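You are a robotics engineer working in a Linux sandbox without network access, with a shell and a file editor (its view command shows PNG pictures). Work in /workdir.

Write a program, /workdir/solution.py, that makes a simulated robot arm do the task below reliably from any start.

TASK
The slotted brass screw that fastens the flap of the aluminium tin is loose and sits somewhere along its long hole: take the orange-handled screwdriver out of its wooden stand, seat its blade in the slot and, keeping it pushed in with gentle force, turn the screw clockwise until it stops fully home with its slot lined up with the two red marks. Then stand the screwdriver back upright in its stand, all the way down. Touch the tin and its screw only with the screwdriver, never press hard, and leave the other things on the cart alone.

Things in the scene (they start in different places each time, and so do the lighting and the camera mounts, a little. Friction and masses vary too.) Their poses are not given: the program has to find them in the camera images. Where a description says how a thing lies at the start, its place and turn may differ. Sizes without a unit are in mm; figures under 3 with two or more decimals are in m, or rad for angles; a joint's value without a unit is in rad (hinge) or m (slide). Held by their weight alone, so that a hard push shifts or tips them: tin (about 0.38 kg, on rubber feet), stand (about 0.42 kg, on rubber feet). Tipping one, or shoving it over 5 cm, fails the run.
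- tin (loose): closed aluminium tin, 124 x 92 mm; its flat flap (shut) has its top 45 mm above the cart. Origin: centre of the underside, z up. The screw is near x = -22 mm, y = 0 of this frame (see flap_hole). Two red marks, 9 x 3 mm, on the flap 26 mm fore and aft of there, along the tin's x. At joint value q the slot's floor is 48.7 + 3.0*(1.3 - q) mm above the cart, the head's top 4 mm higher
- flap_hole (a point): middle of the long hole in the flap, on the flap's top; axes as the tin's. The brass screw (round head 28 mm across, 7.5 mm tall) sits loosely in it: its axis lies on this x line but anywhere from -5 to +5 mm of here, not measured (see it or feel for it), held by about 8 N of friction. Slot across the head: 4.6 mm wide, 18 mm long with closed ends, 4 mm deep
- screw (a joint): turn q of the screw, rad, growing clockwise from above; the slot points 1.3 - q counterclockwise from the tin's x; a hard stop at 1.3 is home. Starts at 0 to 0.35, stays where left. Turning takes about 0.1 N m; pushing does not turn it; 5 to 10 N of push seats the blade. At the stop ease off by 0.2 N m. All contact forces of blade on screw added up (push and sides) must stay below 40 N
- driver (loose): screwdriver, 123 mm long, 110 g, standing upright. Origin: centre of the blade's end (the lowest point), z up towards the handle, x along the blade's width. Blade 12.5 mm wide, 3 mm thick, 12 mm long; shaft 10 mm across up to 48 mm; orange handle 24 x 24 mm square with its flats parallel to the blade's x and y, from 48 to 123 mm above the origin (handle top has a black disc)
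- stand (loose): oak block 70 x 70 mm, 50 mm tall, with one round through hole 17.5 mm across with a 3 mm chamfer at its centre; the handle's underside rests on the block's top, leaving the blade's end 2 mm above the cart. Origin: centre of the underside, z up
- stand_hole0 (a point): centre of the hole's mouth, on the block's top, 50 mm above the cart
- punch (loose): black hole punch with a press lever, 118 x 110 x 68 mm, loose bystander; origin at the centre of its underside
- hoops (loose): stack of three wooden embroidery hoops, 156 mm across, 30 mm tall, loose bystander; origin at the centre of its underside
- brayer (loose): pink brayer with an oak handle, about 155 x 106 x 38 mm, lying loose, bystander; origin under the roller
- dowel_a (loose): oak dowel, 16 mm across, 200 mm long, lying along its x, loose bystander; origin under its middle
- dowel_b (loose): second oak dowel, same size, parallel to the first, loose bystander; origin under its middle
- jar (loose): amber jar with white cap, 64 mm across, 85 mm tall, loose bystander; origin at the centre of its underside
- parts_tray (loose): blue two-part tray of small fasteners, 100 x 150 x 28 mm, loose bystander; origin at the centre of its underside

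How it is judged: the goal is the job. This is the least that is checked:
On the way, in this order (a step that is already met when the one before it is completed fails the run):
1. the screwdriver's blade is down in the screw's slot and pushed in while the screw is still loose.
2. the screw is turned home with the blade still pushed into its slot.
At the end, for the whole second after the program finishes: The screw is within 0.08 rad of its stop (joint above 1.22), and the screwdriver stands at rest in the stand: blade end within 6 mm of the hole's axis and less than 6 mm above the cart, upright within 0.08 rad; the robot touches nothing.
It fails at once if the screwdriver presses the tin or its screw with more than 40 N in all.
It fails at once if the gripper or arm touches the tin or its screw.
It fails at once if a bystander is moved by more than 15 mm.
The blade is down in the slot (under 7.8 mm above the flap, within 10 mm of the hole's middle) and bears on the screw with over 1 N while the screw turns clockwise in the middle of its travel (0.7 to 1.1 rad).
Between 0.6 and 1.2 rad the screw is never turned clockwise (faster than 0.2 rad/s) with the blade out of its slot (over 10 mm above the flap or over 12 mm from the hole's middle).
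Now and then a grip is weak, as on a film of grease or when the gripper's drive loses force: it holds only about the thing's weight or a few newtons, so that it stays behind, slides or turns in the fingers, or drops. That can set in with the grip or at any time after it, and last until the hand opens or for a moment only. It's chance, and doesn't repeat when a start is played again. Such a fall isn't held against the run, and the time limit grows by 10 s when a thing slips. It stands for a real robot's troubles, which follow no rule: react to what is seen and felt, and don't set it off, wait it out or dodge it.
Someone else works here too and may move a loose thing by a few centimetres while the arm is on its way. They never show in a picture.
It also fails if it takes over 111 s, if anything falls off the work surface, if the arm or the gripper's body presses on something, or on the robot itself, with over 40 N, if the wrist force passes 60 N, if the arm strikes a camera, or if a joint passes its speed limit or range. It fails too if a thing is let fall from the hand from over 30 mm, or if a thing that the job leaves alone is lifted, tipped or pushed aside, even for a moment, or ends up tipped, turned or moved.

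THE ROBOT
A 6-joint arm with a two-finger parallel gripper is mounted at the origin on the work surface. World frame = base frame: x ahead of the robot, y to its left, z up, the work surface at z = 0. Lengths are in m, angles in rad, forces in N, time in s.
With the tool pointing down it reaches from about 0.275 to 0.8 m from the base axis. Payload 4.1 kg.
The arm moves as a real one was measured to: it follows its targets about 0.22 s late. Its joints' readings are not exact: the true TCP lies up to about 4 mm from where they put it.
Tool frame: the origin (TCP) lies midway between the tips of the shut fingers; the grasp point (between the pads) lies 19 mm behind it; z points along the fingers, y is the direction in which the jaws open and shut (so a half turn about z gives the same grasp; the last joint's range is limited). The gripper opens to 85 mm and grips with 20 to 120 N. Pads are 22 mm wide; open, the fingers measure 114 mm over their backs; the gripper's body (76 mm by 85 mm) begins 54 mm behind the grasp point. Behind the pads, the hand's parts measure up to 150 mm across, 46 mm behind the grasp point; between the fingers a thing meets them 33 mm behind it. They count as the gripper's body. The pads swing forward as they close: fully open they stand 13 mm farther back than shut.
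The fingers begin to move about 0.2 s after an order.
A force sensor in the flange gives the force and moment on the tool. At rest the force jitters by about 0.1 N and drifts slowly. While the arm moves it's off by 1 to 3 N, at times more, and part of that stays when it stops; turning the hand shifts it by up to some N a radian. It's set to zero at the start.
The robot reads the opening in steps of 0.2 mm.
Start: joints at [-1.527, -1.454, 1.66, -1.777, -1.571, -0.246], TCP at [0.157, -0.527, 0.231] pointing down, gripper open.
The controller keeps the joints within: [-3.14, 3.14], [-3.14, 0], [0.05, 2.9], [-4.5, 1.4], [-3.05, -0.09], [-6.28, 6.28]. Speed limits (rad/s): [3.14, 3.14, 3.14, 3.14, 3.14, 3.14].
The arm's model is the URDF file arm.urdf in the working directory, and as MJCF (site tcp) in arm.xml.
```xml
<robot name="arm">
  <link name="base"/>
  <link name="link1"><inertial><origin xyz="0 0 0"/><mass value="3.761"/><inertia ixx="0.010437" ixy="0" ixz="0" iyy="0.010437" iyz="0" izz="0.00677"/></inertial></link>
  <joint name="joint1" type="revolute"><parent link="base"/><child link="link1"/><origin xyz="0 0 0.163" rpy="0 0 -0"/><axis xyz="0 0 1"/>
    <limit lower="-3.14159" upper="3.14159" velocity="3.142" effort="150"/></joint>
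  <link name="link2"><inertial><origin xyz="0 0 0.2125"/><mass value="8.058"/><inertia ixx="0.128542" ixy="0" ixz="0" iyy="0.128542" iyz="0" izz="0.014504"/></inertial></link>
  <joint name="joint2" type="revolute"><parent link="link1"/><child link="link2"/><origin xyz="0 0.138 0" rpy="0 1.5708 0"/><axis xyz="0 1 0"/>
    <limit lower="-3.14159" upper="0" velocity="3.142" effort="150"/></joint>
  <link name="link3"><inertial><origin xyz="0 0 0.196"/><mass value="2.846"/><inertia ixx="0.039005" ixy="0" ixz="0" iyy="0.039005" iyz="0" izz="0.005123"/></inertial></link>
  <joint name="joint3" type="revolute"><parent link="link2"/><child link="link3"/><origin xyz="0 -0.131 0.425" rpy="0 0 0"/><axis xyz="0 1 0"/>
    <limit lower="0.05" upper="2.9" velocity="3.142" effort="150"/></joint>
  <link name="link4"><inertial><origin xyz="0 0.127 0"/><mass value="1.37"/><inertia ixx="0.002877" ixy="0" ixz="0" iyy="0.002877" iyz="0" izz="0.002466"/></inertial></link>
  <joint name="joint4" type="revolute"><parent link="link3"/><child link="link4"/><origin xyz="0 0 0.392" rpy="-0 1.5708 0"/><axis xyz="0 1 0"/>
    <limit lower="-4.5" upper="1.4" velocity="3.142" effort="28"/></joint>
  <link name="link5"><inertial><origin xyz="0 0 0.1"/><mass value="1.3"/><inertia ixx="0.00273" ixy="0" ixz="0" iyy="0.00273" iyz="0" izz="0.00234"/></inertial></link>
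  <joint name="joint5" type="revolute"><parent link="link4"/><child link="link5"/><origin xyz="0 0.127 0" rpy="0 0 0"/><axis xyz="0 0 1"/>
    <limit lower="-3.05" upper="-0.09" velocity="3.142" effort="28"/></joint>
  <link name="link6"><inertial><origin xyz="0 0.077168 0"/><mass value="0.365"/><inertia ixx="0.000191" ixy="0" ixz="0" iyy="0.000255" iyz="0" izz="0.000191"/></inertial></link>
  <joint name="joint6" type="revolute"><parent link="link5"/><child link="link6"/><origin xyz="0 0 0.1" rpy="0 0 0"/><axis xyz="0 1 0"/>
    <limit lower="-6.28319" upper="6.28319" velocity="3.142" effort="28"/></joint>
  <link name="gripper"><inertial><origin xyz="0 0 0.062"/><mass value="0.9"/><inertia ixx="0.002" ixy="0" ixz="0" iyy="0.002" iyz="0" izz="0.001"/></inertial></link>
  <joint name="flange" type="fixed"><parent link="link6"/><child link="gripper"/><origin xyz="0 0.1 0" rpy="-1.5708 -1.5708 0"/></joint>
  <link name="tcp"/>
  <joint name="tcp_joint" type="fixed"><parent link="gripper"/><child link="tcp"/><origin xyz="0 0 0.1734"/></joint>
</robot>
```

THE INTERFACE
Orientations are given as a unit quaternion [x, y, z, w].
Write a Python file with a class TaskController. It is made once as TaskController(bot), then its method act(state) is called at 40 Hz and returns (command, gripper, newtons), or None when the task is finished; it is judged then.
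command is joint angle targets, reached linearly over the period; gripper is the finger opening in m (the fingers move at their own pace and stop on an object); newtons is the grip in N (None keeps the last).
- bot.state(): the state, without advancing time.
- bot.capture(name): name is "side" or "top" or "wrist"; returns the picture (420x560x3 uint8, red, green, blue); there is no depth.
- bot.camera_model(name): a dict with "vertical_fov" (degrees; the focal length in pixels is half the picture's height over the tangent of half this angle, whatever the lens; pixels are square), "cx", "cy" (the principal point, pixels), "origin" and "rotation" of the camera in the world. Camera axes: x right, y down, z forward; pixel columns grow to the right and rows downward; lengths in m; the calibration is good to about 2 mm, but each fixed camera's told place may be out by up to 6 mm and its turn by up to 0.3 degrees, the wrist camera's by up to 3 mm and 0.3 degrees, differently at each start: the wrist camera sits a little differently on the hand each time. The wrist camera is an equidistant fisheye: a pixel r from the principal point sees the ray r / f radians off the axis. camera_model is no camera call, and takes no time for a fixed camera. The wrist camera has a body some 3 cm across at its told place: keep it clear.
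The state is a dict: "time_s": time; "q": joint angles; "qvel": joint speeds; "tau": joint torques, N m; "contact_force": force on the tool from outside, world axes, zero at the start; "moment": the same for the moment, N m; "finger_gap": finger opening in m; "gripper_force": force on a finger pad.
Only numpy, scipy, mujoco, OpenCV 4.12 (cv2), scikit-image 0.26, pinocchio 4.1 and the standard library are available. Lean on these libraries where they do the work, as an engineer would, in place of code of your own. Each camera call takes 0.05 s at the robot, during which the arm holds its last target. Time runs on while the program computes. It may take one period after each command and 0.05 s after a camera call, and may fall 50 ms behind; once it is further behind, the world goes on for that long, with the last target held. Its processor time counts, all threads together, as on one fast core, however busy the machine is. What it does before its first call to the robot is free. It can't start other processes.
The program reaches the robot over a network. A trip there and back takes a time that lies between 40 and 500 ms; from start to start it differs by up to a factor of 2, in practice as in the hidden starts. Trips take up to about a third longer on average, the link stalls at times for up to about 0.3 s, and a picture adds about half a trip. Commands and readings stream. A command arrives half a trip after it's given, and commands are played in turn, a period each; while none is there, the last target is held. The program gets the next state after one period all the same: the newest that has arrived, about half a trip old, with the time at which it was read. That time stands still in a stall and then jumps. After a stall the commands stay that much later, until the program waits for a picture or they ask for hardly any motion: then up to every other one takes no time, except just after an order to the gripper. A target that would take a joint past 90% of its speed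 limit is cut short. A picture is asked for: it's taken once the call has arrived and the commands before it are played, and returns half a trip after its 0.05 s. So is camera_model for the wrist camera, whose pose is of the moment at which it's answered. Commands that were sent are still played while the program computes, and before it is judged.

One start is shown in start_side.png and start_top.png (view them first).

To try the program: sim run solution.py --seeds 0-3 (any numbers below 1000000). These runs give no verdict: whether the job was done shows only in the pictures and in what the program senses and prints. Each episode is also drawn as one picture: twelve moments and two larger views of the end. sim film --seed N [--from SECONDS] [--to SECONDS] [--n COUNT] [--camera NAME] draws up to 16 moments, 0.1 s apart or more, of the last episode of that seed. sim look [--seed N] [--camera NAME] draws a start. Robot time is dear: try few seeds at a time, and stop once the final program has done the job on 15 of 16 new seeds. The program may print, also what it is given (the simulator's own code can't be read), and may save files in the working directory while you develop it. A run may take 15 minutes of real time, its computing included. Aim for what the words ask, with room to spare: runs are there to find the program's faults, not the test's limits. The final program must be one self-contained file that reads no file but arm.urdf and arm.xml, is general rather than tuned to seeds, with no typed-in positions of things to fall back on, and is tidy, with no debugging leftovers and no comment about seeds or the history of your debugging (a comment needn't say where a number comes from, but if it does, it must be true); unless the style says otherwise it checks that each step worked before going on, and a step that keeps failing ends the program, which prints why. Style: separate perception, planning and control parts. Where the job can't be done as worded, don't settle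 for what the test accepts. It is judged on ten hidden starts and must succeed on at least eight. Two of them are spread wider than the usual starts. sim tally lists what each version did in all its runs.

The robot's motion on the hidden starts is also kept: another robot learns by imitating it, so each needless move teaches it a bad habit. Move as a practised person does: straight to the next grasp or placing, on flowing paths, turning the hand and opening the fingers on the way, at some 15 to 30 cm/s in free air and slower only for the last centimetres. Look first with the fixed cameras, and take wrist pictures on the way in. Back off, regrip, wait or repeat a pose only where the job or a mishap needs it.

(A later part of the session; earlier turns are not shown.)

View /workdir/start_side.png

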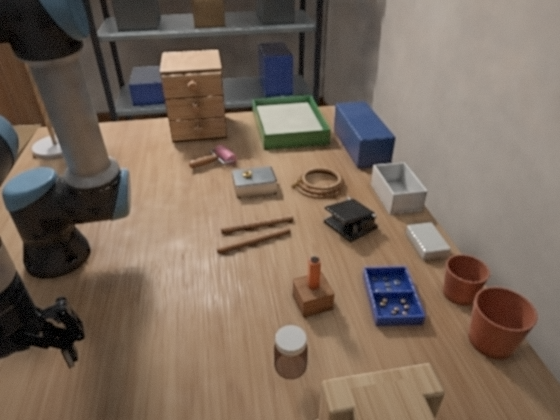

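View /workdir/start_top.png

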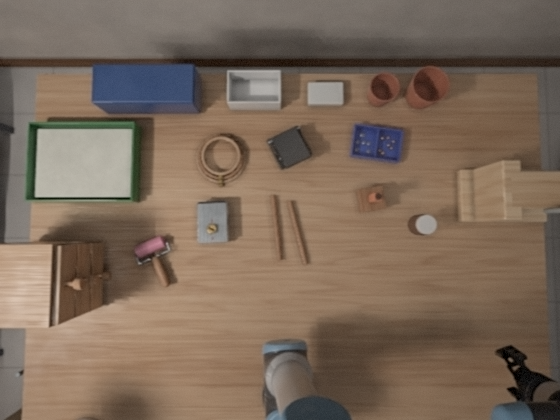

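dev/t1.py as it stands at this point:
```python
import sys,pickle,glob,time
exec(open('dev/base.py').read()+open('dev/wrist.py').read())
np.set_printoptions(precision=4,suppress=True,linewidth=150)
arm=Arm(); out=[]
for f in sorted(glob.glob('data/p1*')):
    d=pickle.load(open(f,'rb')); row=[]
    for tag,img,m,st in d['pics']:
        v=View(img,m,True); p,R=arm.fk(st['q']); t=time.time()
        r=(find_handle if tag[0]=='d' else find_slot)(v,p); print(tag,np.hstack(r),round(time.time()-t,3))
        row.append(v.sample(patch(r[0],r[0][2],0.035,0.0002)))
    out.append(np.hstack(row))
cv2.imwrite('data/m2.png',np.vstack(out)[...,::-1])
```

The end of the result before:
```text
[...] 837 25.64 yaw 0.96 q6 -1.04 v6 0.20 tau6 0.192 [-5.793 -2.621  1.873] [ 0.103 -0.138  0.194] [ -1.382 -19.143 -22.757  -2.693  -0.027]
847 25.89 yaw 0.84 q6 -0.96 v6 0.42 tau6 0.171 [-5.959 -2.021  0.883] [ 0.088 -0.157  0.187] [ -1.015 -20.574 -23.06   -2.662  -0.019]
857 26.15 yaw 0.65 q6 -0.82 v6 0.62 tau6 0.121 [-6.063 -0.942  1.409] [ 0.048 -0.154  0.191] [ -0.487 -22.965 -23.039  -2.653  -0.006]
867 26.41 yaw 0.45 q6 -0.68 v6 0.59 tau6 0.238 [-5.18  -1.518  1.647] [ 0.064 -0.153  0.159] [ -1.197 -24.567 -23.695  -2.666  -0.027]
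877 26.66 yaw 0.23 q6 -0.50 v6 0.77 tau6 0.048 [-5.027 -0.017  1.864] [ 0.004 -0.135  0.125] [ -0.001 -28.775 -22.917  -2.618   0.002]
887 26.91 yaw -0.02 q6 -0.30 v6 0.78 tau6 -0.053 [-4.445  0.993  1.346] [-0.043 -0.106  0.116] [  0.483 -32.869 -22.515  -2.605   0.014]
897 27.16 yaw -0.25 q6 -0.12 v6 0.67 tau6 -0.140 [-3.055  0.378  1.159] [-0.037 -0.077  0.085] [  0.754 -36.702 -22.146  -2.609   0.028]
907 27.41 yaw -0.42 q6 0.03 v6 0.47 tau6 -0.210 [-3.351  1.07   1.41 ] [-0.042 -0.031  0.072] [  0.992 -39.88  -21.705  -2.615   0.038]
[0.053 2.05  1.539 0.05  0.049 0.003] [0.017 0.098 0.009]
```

```bash
cd /workdir; cat > dev/t2.py <<'E'
import sys,pickle,glob,time
exec(open('dev/base.py').read()+open('dev/wrist.py').read())
from scipy.optimize import least_squares
np.set_printoptions(precision=2,suppress=True,linewidth=190)
arm=Arm(); out=[]
ds=[pickle.load(open(f,'rb')) for f in sorted(glob.glob('data/p2*'))]
def roty(a): return Rotation.from_rotvec([0,a,0]).as_matrix()
def graze(c,r,eye,side):
    d=eye-c; L=np.linalg.norm(d); a=np.arctan2(d[1],d[0])+side*np.arccos(r/L); return c+r*np.array([np.cos(a),np.sin(a)])
RR=0.002
def outline(x,eye):
    # x: tip xyz in tool frame, pitch ; driver frame = tool-like axes (z toward tip)
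    R=roty(x[3]); e=(eye-x[:3])@R; k=0.012-RR
    l=graze(np.array([k,-k]),RR,e[:2],-1); r=graze(np.array([-k,k]),RR,e[:2],1)
    sl=graze(np.zeros(2),0.005,e[:2],-1); sr=graze(np.zeros(2),0.005,e[:2],1)
    b=graze(np.array([k,-0.048-RR]),RR,e[::2],1)
    S=[[[*l,-0.052],[*l,-0.064]],[[*l,-0.064],[*l,-0.076]],[[*r,-0.060],[*r,-0.052]],[[*r,-0.068],[*r,-0.060]],
       [[b[0],0.009,b[1]],[b[0],0.004,b[1]]],[[b[0],-0.004,b[1]],[b[0],-0.009,b[1]]],
       [[*sl,-0.012],[*sl,-0.022]],[[*sr,-0.022],[*sr,-0.012]]]
    for a in np.radians([-80,-50,-25,0,25,50,160,200]):
        S.append([[0.0098*np.cos(a+d),0.0098*np.sin(a+d),-0.1245] for d in(-.12,.12)])
    return np.array(S)@R.T+x[:3]
def normals(uv):
    d=uv[:,1]-uv[:,0]; return (d/np.linalg.norm(d,axis=1)[:,None])[:,::-1]*[1,-1]
def edges(img,uv,reach):
    n=normals(uv); o=np.arange(-reach-1,reach+1.01,0.25); t=np.linspace(0,1,9)[:,None]
    P=(uv[:,None,0]*(1-t)+uv[:,None,1]*t)[:,None]+o[None,:,None,None]*n[:,None,None]
    pr=cv2.remap(img,P.reshape(-1,9,2).astype(np.float32),None,cv2.INTER_CUBIC).mean(1).reshape(len(uv),len(o),3)
    g=np.linalg.norm(pr[:,8:]-pr[:,:-8],axis=-1); o=o[4:-4]
    k=g.argmax(1); w=np.clip(g-0.75*g.max(1)[:,None],0,None)*(np.abs(o-o[k][:,None])<1.6)
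    off=(w*o).sum(1)/w.sum(1)
    return uv.mean(1)+off[:,None]*n,n,g.max(1)
for d in ds:
    row=[]
    for tag,img,m,st in d['pics'][2:]:
        v=View(img,m,True); p,R=arm.fk(st['q']); v.o=R.T@(v.o-p); v.R=R.T@v.R
        x0=np.array([0,0,0.080,0]); x=x0.copy(); f=img.astype(np.float32)
        for reach in (9,5,2,2):
            pts,n,g=edges(f,v.project(outline(x,v.o)),reach); w=np.minimum(g/40,1)
            res=lambda x:np.r_[w*((v.project(outline(x,v.o)).mean(1)-pts)*n).sum(1),(x-x0)/[.01,.01,.01,.02]*0.3]
            x=least_squares(res,x,loss='soft_l1',f_scale=0.4,x_scale=[1,1,1,10]).x
        print(tag,x*1e3,((v.project(outline(x,v.o)).mean(1)-pts)*n).sum(1))
        big=cv2.resize(img[190:350,180:310],None,fx=3,fy=3,interpolation=cv2.INTER_CUBIC)
        for a,b in (v.project(outline(x,v.o))-[180,190]+0.5)*3-0.5: cv2.line(big,tuple(np.round(a*16).astype(int)),tuple(np.round(b*16).astype(int)),(0,255,0),1,16,4)
        row.append(big)
    out.append(np.hstack(row))
    L=d['log']; k=len(L)-1
    z=np.array([l['contact_force'][2] for l in L]); kk=np.where(z>7)[0]; kk=kk[len(kk)//2+5]; l=L[kk]
    arm.d.qpos[:]=l['q']; mujoco.mj_forward(arm.m,arm.d); print('K',(l['tau']-arm.d.qfrc_bias),(l['cmd']-l['q'])*1e3,(l['tau']-arm.d.qfrc_bias)/(l['cmd']-l['q']))
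    l=L[450];arm.d.qpos[:]=l['q']; mujoco.mj_forward(arm.m,arm.d); print('free',(l['tau']-arm.d.qfrc_bias))
cv2.imwrite('data/m2.png',np.vstack(out)[...,::-1])
E
python3 dev/t2.py
```

View /workdir/data/m2.png

```text
l [ -1.86   1.96  78.75 -17.35] [-1.64 -1.08 -0.08 -0.39  1.23  0.87  0.59 -1.09  1.03 -0.21 -0.08 -0.16 -0.3   0.28 -0.22 -0.56]
t [ -1.1    2.07  78.34 -13.1 ] [ 0.08 -0.14 -0.29 -0.31  0.06  0.02 -0.3  -0.88  0.44  0.18 -0.17 -0.29 -0.24  0.07 -0.22 -0.58]
t2 [ -0.98   1.99  78.56 -10.71] [-0.1  -0.09 -0.18 -0.16 -0.09  0.06  1.18 -0.85  0.42  0.26 -0.15 -0.35 -0.36 -0.05 -0.36 -0.7 ]
c [ -1.14   2.09  78.23 -13.99] [ 0.11 -0.19 -0.41 -0.41 -0.06  0.08  1.6   1.4   0.48  0.18 -0.13 -0.3  -0.26  0.04 -0.2  -0.57]
b [ -1.16   1.95  77.89 -16.91] [-1.96 -1.51  0.03 -0.25  0.54  0.29  0.49 -1.24 -1.91  0.31  0.14 -0.11 -0.44 -0.12 -0.07 -0.2 ]
K [-0.36  3.35  2.11 -0.18  0.02 -0.  ] [-0.06  0.54  0.34 -0.15  0.   -0.01] [5682.24 6184.05 6182.86 1176.73 3740.02  481.32]
free [ 0.   -0.24 -0.39 -0.1   0.01 -0.01]
l [ -2.38   1.26  80.   -23.52] [-1.61 -1.67 -0.75 -0.58  1.14  0.68  1.03 -1.81  0.35 -0.03 -0.06 -0.28 -0.3  -0.   -0.46 -0.61]
t [ -1.8    1.32  79.38 -22.17] [-1.62 -1.73 -0.7  -0.64  0.55  0.11  1.19 -1.67 -1.96  1.37 -0.09 -0.17 -0.47 -0.26 -0.3  -0.44]
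t2 [ -1.53   1.48  79.49 -19.5 ] [-1.58 -1.69 -0.94 -0.9   0.34  0.09  0.35 -1.65 -2.06  0.97 -0.32 -0.23 -0.32 -0.01 -0.28 -0.61]
c [ -1.36   1.19  79.   -21.16] [ 0.1  -1.41 -0.51 -0.35  0.09 -0.08  1.89 -1.39 -1.69  1.7   0.09 -0.18 -0.6  -0.66 -0.34 -0.25]
b [ -2.49   1.2   80.5  -21.75] [-1.61 -1.62 -0.64 -0.46  1.26  0.56  1.47 -1.63  0.35 -0.01 -0.16 -0.23 -0.27 -0.07 -0.68 -0.86]
K [-0.47  3.52  1.98 -0.2  -0.09 -0.  ] [-0.08  0.57  0.32 -0.17 -0.08 -0.  ] [6026.35 6133.23 6244.37 1148.67 1109.5  1405.08]
free [ 0.01 -0.57 -0.62 -0.09  0.01  0.  ]
l [-0.43  1.79 77.6  18.77] [-0.07  0.02  0.29  0.37  0.06 -0.2   0.83 -1.11 -0.06  0.15 -0.15 -0.08 -0.05  0.26 -0.47  0.73]
t [ -1.31   2.36  74.26 -19.07] [-1.66 -1.82 -0.36 -0.18 -0.01  0.23  0.67 -1.84 -1.28  1.94  0.04 -0.22 -0.25 -0.14 -0.16 -0.31]
t2 [ -1.95   2.45  74.87 -20.21] [-1.28 -1.51 -0.62 -0.4   0.08  0.52  0.91  1.98  0.    0.61 -0.29 -0.25 -0.13  0.14 -0.14 -0.52]
c [ -1.51   2.34  75.52 -13.04] [-1.35 -1.56 -0.42 -0.22  0.18  0.06  2.   -1.94  0.25  1.89 -0.35 -0.37 -0.2  -0.01 -0.57 -0.95]
b [-0.48  1.81 77.66 18.53] [-0.01  0.06  0.29  0.31  0.03 -0.19  0.89 -1.22  0.08  0.06 -0.19 -0.05 -0.05  0.29 -0.64  0.69]
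K [-0.72  4.69  2.76 -0.4  -0.13 -0.  ] [-0.12  0.75  0.45 -0.35 -0.11 -0.  ] [6200.67 6219.07 6057.46 1169.99 1149.21   31.99]
free [ 0.   -1.77 -1.33 -0.06  0.01 -0.  ]
l [ -0.72   0.4   77.45 -13.82] [-1.7  -1.68 -1.31 -1.2   0.58  0.56 -0.4  -0.75  1.59 -0.33 -0.41 -0.13 -0.08  0.29 -0.53 -0.47]
t [ -0.71   0.33  78.7  -23.88] [-0.36 -0.61 -0.87 -0.83  0.35 -0.14 -0.02 -0.81 -1.91  1.22  0.04 -0.16 -0.41 -0.35 -0.32 -0.2 ]
t2 [ -0.9    0.54  78.65 -25.74] [-1.94 -0.18 -1.26 -1.23  0.31  0.15 -0.34  0.98 -0.81  0.89 -0.16 -0.17 -0.21  0.01 -0.14 -0.23]
c [ -0.69   0.37  78.61 -24.27] [-0.17 -0.59 -0.97 -0.91  0.09  0.07  0.59  0.76 -1.82  1.33  0.03 -0.15 -0.4  -0.3  -0.3  -0.14]
b [ -1.3    0.36  79.88 -21.62] [-1.71 -1.72 -1.3  -1.16 -0.02  0.45  0.09 -0.8  -0.26  1.33 -0.38 -0.16 -0.25 -0.02 -0.38 -0.26]
K [-0.28  3.57  2.04 -0.19  0.06  0.01] [-0.05  0.57  0.33 -0.17  0.04  0.01] [5426.7  6274.08 6165.16 1157.22 1459.8  1000.97]
free [ 0.44 -0.04 -0.94 -0.12  0.02  0.08]
```

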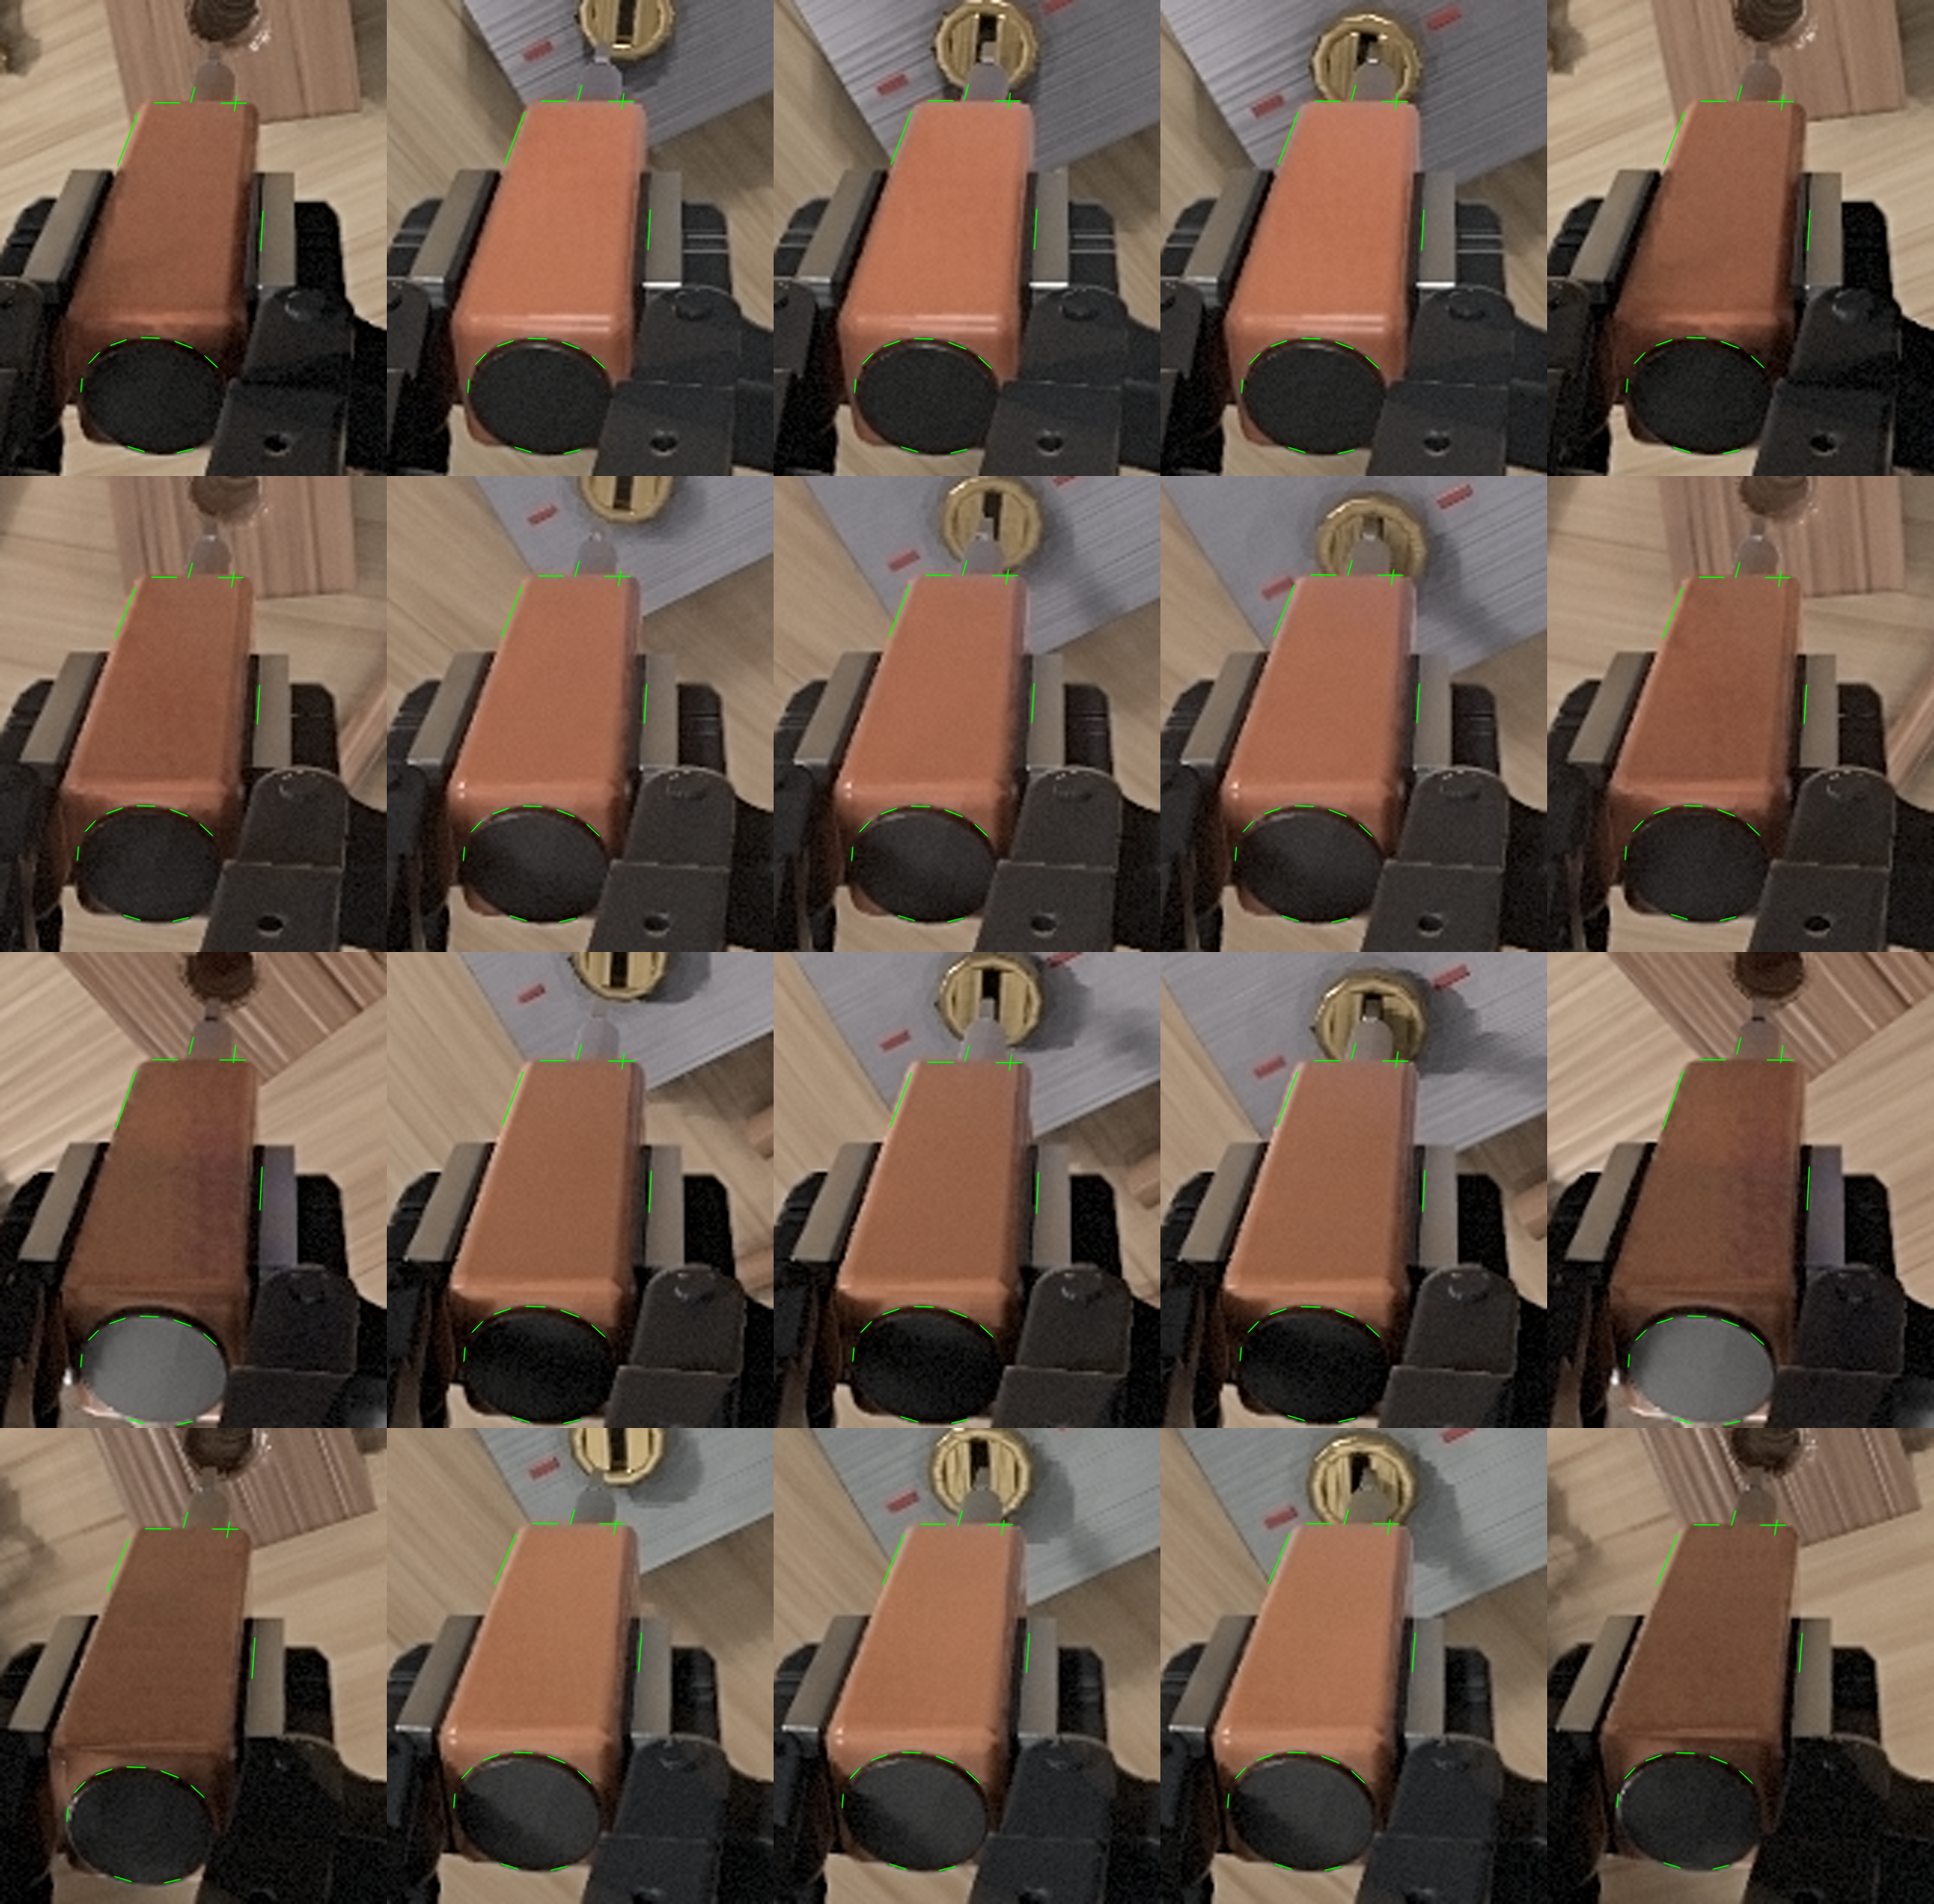

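```bash
cd /workdir; python3 - <<'E'
s=open('dev/t2.py').read()
a=s.index("RR=0.002"); b=s.index("def normals")
s=s[:a]+'''RR=float(sys.argv[1]); FEAT=sys.argv[2]; DR,DB,DT=map(float,sys.argv[3:6])
def outline(x,eye):
    R=roty(x[3]); e=(eye-x[:3])@R; k=0.012-RR
    l=graze(np.array([k,-k]),RR,e[:2],-1)
    sl=graze(np.zeros(2),0.005,e[:2],-1); sr=graze(np.zeros(2),0.005,e[:2],1)
    b=graze(np.array([k,-0.048-RR]),RR,e[::2],1); r=graze(np.array([k,-0.048-RR]),RR,e[1:],1)
    S=[[[*l,-0.052],[*l,-0.064]],[[*l,-0.064],[*l,-0.076]],[[0.002,*r],[0.008,*r]],[[-0.004,*r],[0.002,*r]],
       [[b[0],0.008,b[1]],[b[0],0.003,b[1]]],[[b[0],-0.003,b[1]],[b[0],-0.008,b[1]]],
       [[*sl,-0.013],[*sl,-0.022]],[[*sr,-0.017],[*sr,-0.012]]]
    for a in np.radians([-75,-50,-25,0,25,50,160,185]):
        S.append([[DR*np.cos(a+d),DR*np.sin(a+d),-DB if a<2 else -DT] for d in(-.12,.12)])
    return np.array(S)@R.T+x[:3]
def feat(img):
    f=img.astype(np.float32)
    if FEAT=='rgb': return f
    if FEAT=='sq': return np.sqrt(f)*20
    if FEAT=='ch': return np.dstack([(f[...,0]-f[...,1])*3,(f[...,1]-f[...,2])*2,f.mean(-1)*0.5])
'''+s[b:]
s=s.replace("f=img.astype(np.float32)\n        for","f=feat(img)\n        for")
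a=s.index("    L=d['log']"); b=s.index("cv2.imwrite")
s=s[:a]+s[b:]
open('dev/t2.py','w').write(s)
E
for f in rgb ch; do python3 dev/t2.py 0.003 $f 0.0097 0.123 0.125; echo; done
```

```text
l [-1.12  1.31 82.   13.33] [-1.77 -0.49 -0.49 -1.13  0.65  0.78 -0.47 -0.13  0.39 -0.43 -0.03  0.04 -0.05  0.02 -0.07 -0.3 ]
t [-0.41  1.38 81.   13.66] [ 0.03  0.04 -0.08 -1.01  0.08  0.06 -1.44  0.46 -0.05  0.08  0.05  0.03 -0.03 -0.05  0.04 -0.03]
t2 [-0.27  1.38 80.95 14.57] [-0.07  0.16  0.25 -1.66 -0.08  0.07  0.15  0.29 -0.04  0.09  0.07  0.01 -0.04 -0.04  0.03  0.01]
c [-0.36  1.41 80.87 13.24] [ 0.02  0.04 -0.07 -0.05  0.02 -0.04  0.58  1.12 -0.07  0.06  0.1   0.03 -0.04 -0.05  0.05  0.02]
b [-0.94  1.3  81.93 14.32] [-1.84 -0.62 -0.42 -1.11  0.53  0.52 -0.41 -0.22  0.52 -0.4  -0.08  0.04 -0.11  0.09 -0.14 -0.26]
l [-1.24  0.37 83.34 10.31] [-1.8  -1.65 -0.96 -1.51  0.67  0.11  1.95 -0.54  0.01 -0.09  0.08 -0.1  -0.25 -0.44 -0.54 -0.32]
t [-1.29  0.63 83.36 10.58] [-1.43 -1.22 -1.31 -1.69  0.65  0.08  0.12 -0.81 -0.49  0.42 -0.31 -0.06 -0.24 -0.16 -0.34 -0.34]
t2 [-1.05  0.82 83.07 10.82] [-1.34 -1.15 -1.79 -1.96  0.38  0.2   1.63  0.58 -0.86  0.3  -0.43 -0.1  -0.1   0.07 -0.17 -0.25]
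c [-0.77  0.66 82.59  9.86] [ 0.54 -1.64  0.18 -1.91  0.11 -0.17  1.1  -0.62 -0.23  0.61 -0.16 -0.01 -0.22 -0.3  -0.2  -0.15]
b [-1.62  0.45 83.19  6.32] [-1.7  -1.58 -1.11 -1.58  1.02  0.36 -0.   -0.65 -0.01 -0.1   0.01 -0.01 -0.18 -0.28 -0.4  -0.25]
l [ 0.37  0.91 80.54 50.8 ] [-0.27  0.07 -0.02 -0.46  0.26 -0.03 -0.52  0.05 -1.11  0.16  0.1   0.14 -0.02 -0.07 -0.29  1.37]
t [-0.79  1.57 78.09 14.34] [-1.54 -1.54 -1.04 -1.06  0.44  0.31 -0.41 -0.97 -1.48 -0.01 -0.05 -0.04 -0.08 -0.19 -0.28 -0.22]
t2 [-1.02  1.53 78.25 13.53] [-1.54 -1.52 -1.15 -0.93  0.56  0.27  1.32  0.78 -0.14  0.14 -0.08 -0.04 -0.1  -0.26 -0.3  -0.21]
c [-0.78  1.4  78.54 17.06] [-1.63 -1.63 -1.04 -1.76  0.22  0.1   0.97 -0.71  0.17  0.09 -0.   -0.12 -0.23 -0.47 -0.57 -0.44]
b [ 0.34  0.93 80.42 49.6 ] [-0.26  0.06  0.03 -0.49  0.34 -0.03 -0.41 -0.03 -0.65  0.13  0.09  0.16 -0.04 -0.08 -0.35  1.33]
l [-1.84 -0.45 81.32  6.45] [-1.01 -0.72 -0.45 -1.72  1.77  1.86 -1.04  0.03  0.62 -0.98 -0.48  0.03  0.08  0.18 -0.34 -0.11]
t [-0.64 -0.15 82.13  1.69] [-1.81 -1.75 -0.2  -1.91  0.62  0.22 -0.57 -0.02 -0.95 -0.08 -0.24  0.05  0.07  0.18 -0.06 -0.04]
t2 [-0.71 -0.07 82.31  2.16] [-1.67 -1.61 -0.8  -0.15  0.67  0.41 -1.09  0.17  0.81 -0.28 -0.38  0.    0.14  0.31 -0.02 -0.15]
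c [-0.22 -0.19 82.2   5.49] [-1.83  0.27 -1.36 -1.92  0.17  0.43 -0.12  1.91  1.22 -0.02 -0.25  0.   -0.01  0.06 -0.16 -0.11]
b [-1.   -0.41 82.56  0.94] [-1.71 -1.58 -0.5  -1.75  1.15  0.7  -0.94  0.05 -0.44 -0.17 -0.02  0.27  0.   -0.12 -0.22  0.11]

l [-0.52  1.24 81.9  17.96] [ 0.12 -0.41 -0.36 -1.05  0.23  0.09 -0.43  0.04  0.04  0.25  0.07 -0.24 -0.13 -0.13 -0.07 -0.25]
t [-0.6   1.3  81.75 17.31] [-0.43 -0.63 -0.63 -1.21  0.21  0.19 -1.53  0.53 -0.07  0.04 -0.03 -0.11 -0.09  0.03 -0.09 -0.22]
t2 [-0.6   1.32 81.74 17.22] [-0.64 -0.5  -0.55 -1.15  0.12  0.27  0.19  0.26 -0.06  0.01 -0.01 -0.15 -0.05  0.02 -0.1  -0.2 ]
c [-0.65  1.26 81.87 17.74] [-0.73 -0.49 -0.66 -1.16  0.22  0.14  0.1  -0.17 -0.06  0.08  0.01 -0.19 -0.12 -0.04 -0.18 -0.24]
b [-0.48  1.26 81.93 18.57] [ 0.22 -0.32 -0.31 -1.08  0.25 -0.01 -0.4  -0.1   0.1   0.65 -0.03 -0.34 -0.11 -0.06 -0.11 -0.22]
l [-0.61  0.43 82.96 13.82] [ 0.23 -0.11 -0.56 -0.88  0.11 -0.14  0.88 -0.53  0.28  0.78 -0.04 -0.21 -0.31 -0.03 -0.3  -0.11]
t [-0.76  0.68 82.73 11.22] [-0.12 -0.1  -1.16 -1.34  0.17 -0.02 -0.23 -0.76 -0.04  0.14 -0.01 -0.07 -0.16 -0.1  -0.16 -0.12]
t2 [-0.76  0.57 83.   12.9 ] [-0.16 -0.2  -1.07 -1.33  0.09  0.1   0.58 -1.11 -0.15  0.24 -0.04 -0.08 -0.21 -0.27 -0.29 -0.22]
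c [-0.99  0.56 83.06 11.34] [-0.75 -0.09 -1.01 -1.56  0.28 -0.03  0.75 -0.55 -0.36  0.3  -0.04 -0.16 -0.16 -0.27 -0.28 -0.25]
b [-0.57  0.49 82.86 13.47] [ 0.19 -0.08 -0.86 -1.06  0.13 -0.1  -0.08 -0.47  0.14  0.71  0.03 -0.18 -0.32 -0.13 -0.25 -0.11]
l [-0.4   1.54 78.18 18.23] [-0.03  0.09 -0.96 -1.4   0.19 -0.05  0.4  -0.85  0.73  1.43 -0.13 -0.06 -0.13 -0.25 -0.98  0.04]
t [-0.31  1.62 77.76 16.42] [-1.01  0.21 -1.09 -1.17  0.15 -0.01 -0.77 -0.98 -0.85  1.3  -0.04 -0.02 -0.05 -0.23 -0.14 -0.06]
t2 [-0.37  1.42 78.12 18.28] [ 0.2   0.03 -0.97 -0.78  0.04 -0.05  0.86 -1.25  0.5   0.76  0.05 -0.12 -0.22 -0.49 -0.37 -0.15]
c [-0.6   1.25 78.36 18.15] [-0.02  0.11 -0.81 -1.46  0.12 -0.12  0.8  -0.49  0.4   1.42  0.16 -0.19 -0.43 -0.64 -0.49 -0.18]
b [-0.48  1.44 78.48 19.56] [-0.07  0.02 -0.76 -1.29  0.29  0.01  0.38 -0.78  0.62  1.38 -0.18 -0.11 -0.18 -0.08 -1.21  0.02]
l [-0.34 -0.37 80.63 14.38] [-1.48 -1.22 -0.39 -1.7   1.05  0.78 -1.28  0.06  0.39 -0.48 -0.31  0.04  0.1   0.36 -0.24 -0.09]
t [-0.27 -0.18 82.19  5.25] [-0.36 -0.38 -0.36 -0.18  0.28  0.04 -0.63  0.13 -0.14 -0.07 -0.18  0.04  0.06  0.1  -0.05 -0.03]
t2 [-0.35 -0.25 82.35  5.69] [-0.47 -0.45 -0.68 -0.4   0.21  0.16 -0.88  0.66 -0.06 -0.04 -0.14 -0.05 -0.01  0.09 -0.12 -0.11]
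c [-0.47 -0.32 82.49  5.58] [-0.38 -0.38 -0.83 -1.18  0.27  0.08 -0.17 -0.13 -0.3   0.07 -0.11 -0.01 -0.1  -0.08 -0.22 -0.12]
b [-0.83 -0.48 82.9   5.3 ] [-1.7  -1.52 -0.39 -1.66  0.71  0.52 -1.01  0.03 -0.6   0.22 -0.23  0.12  0.02 -0.18 -0.19  0.08]
```

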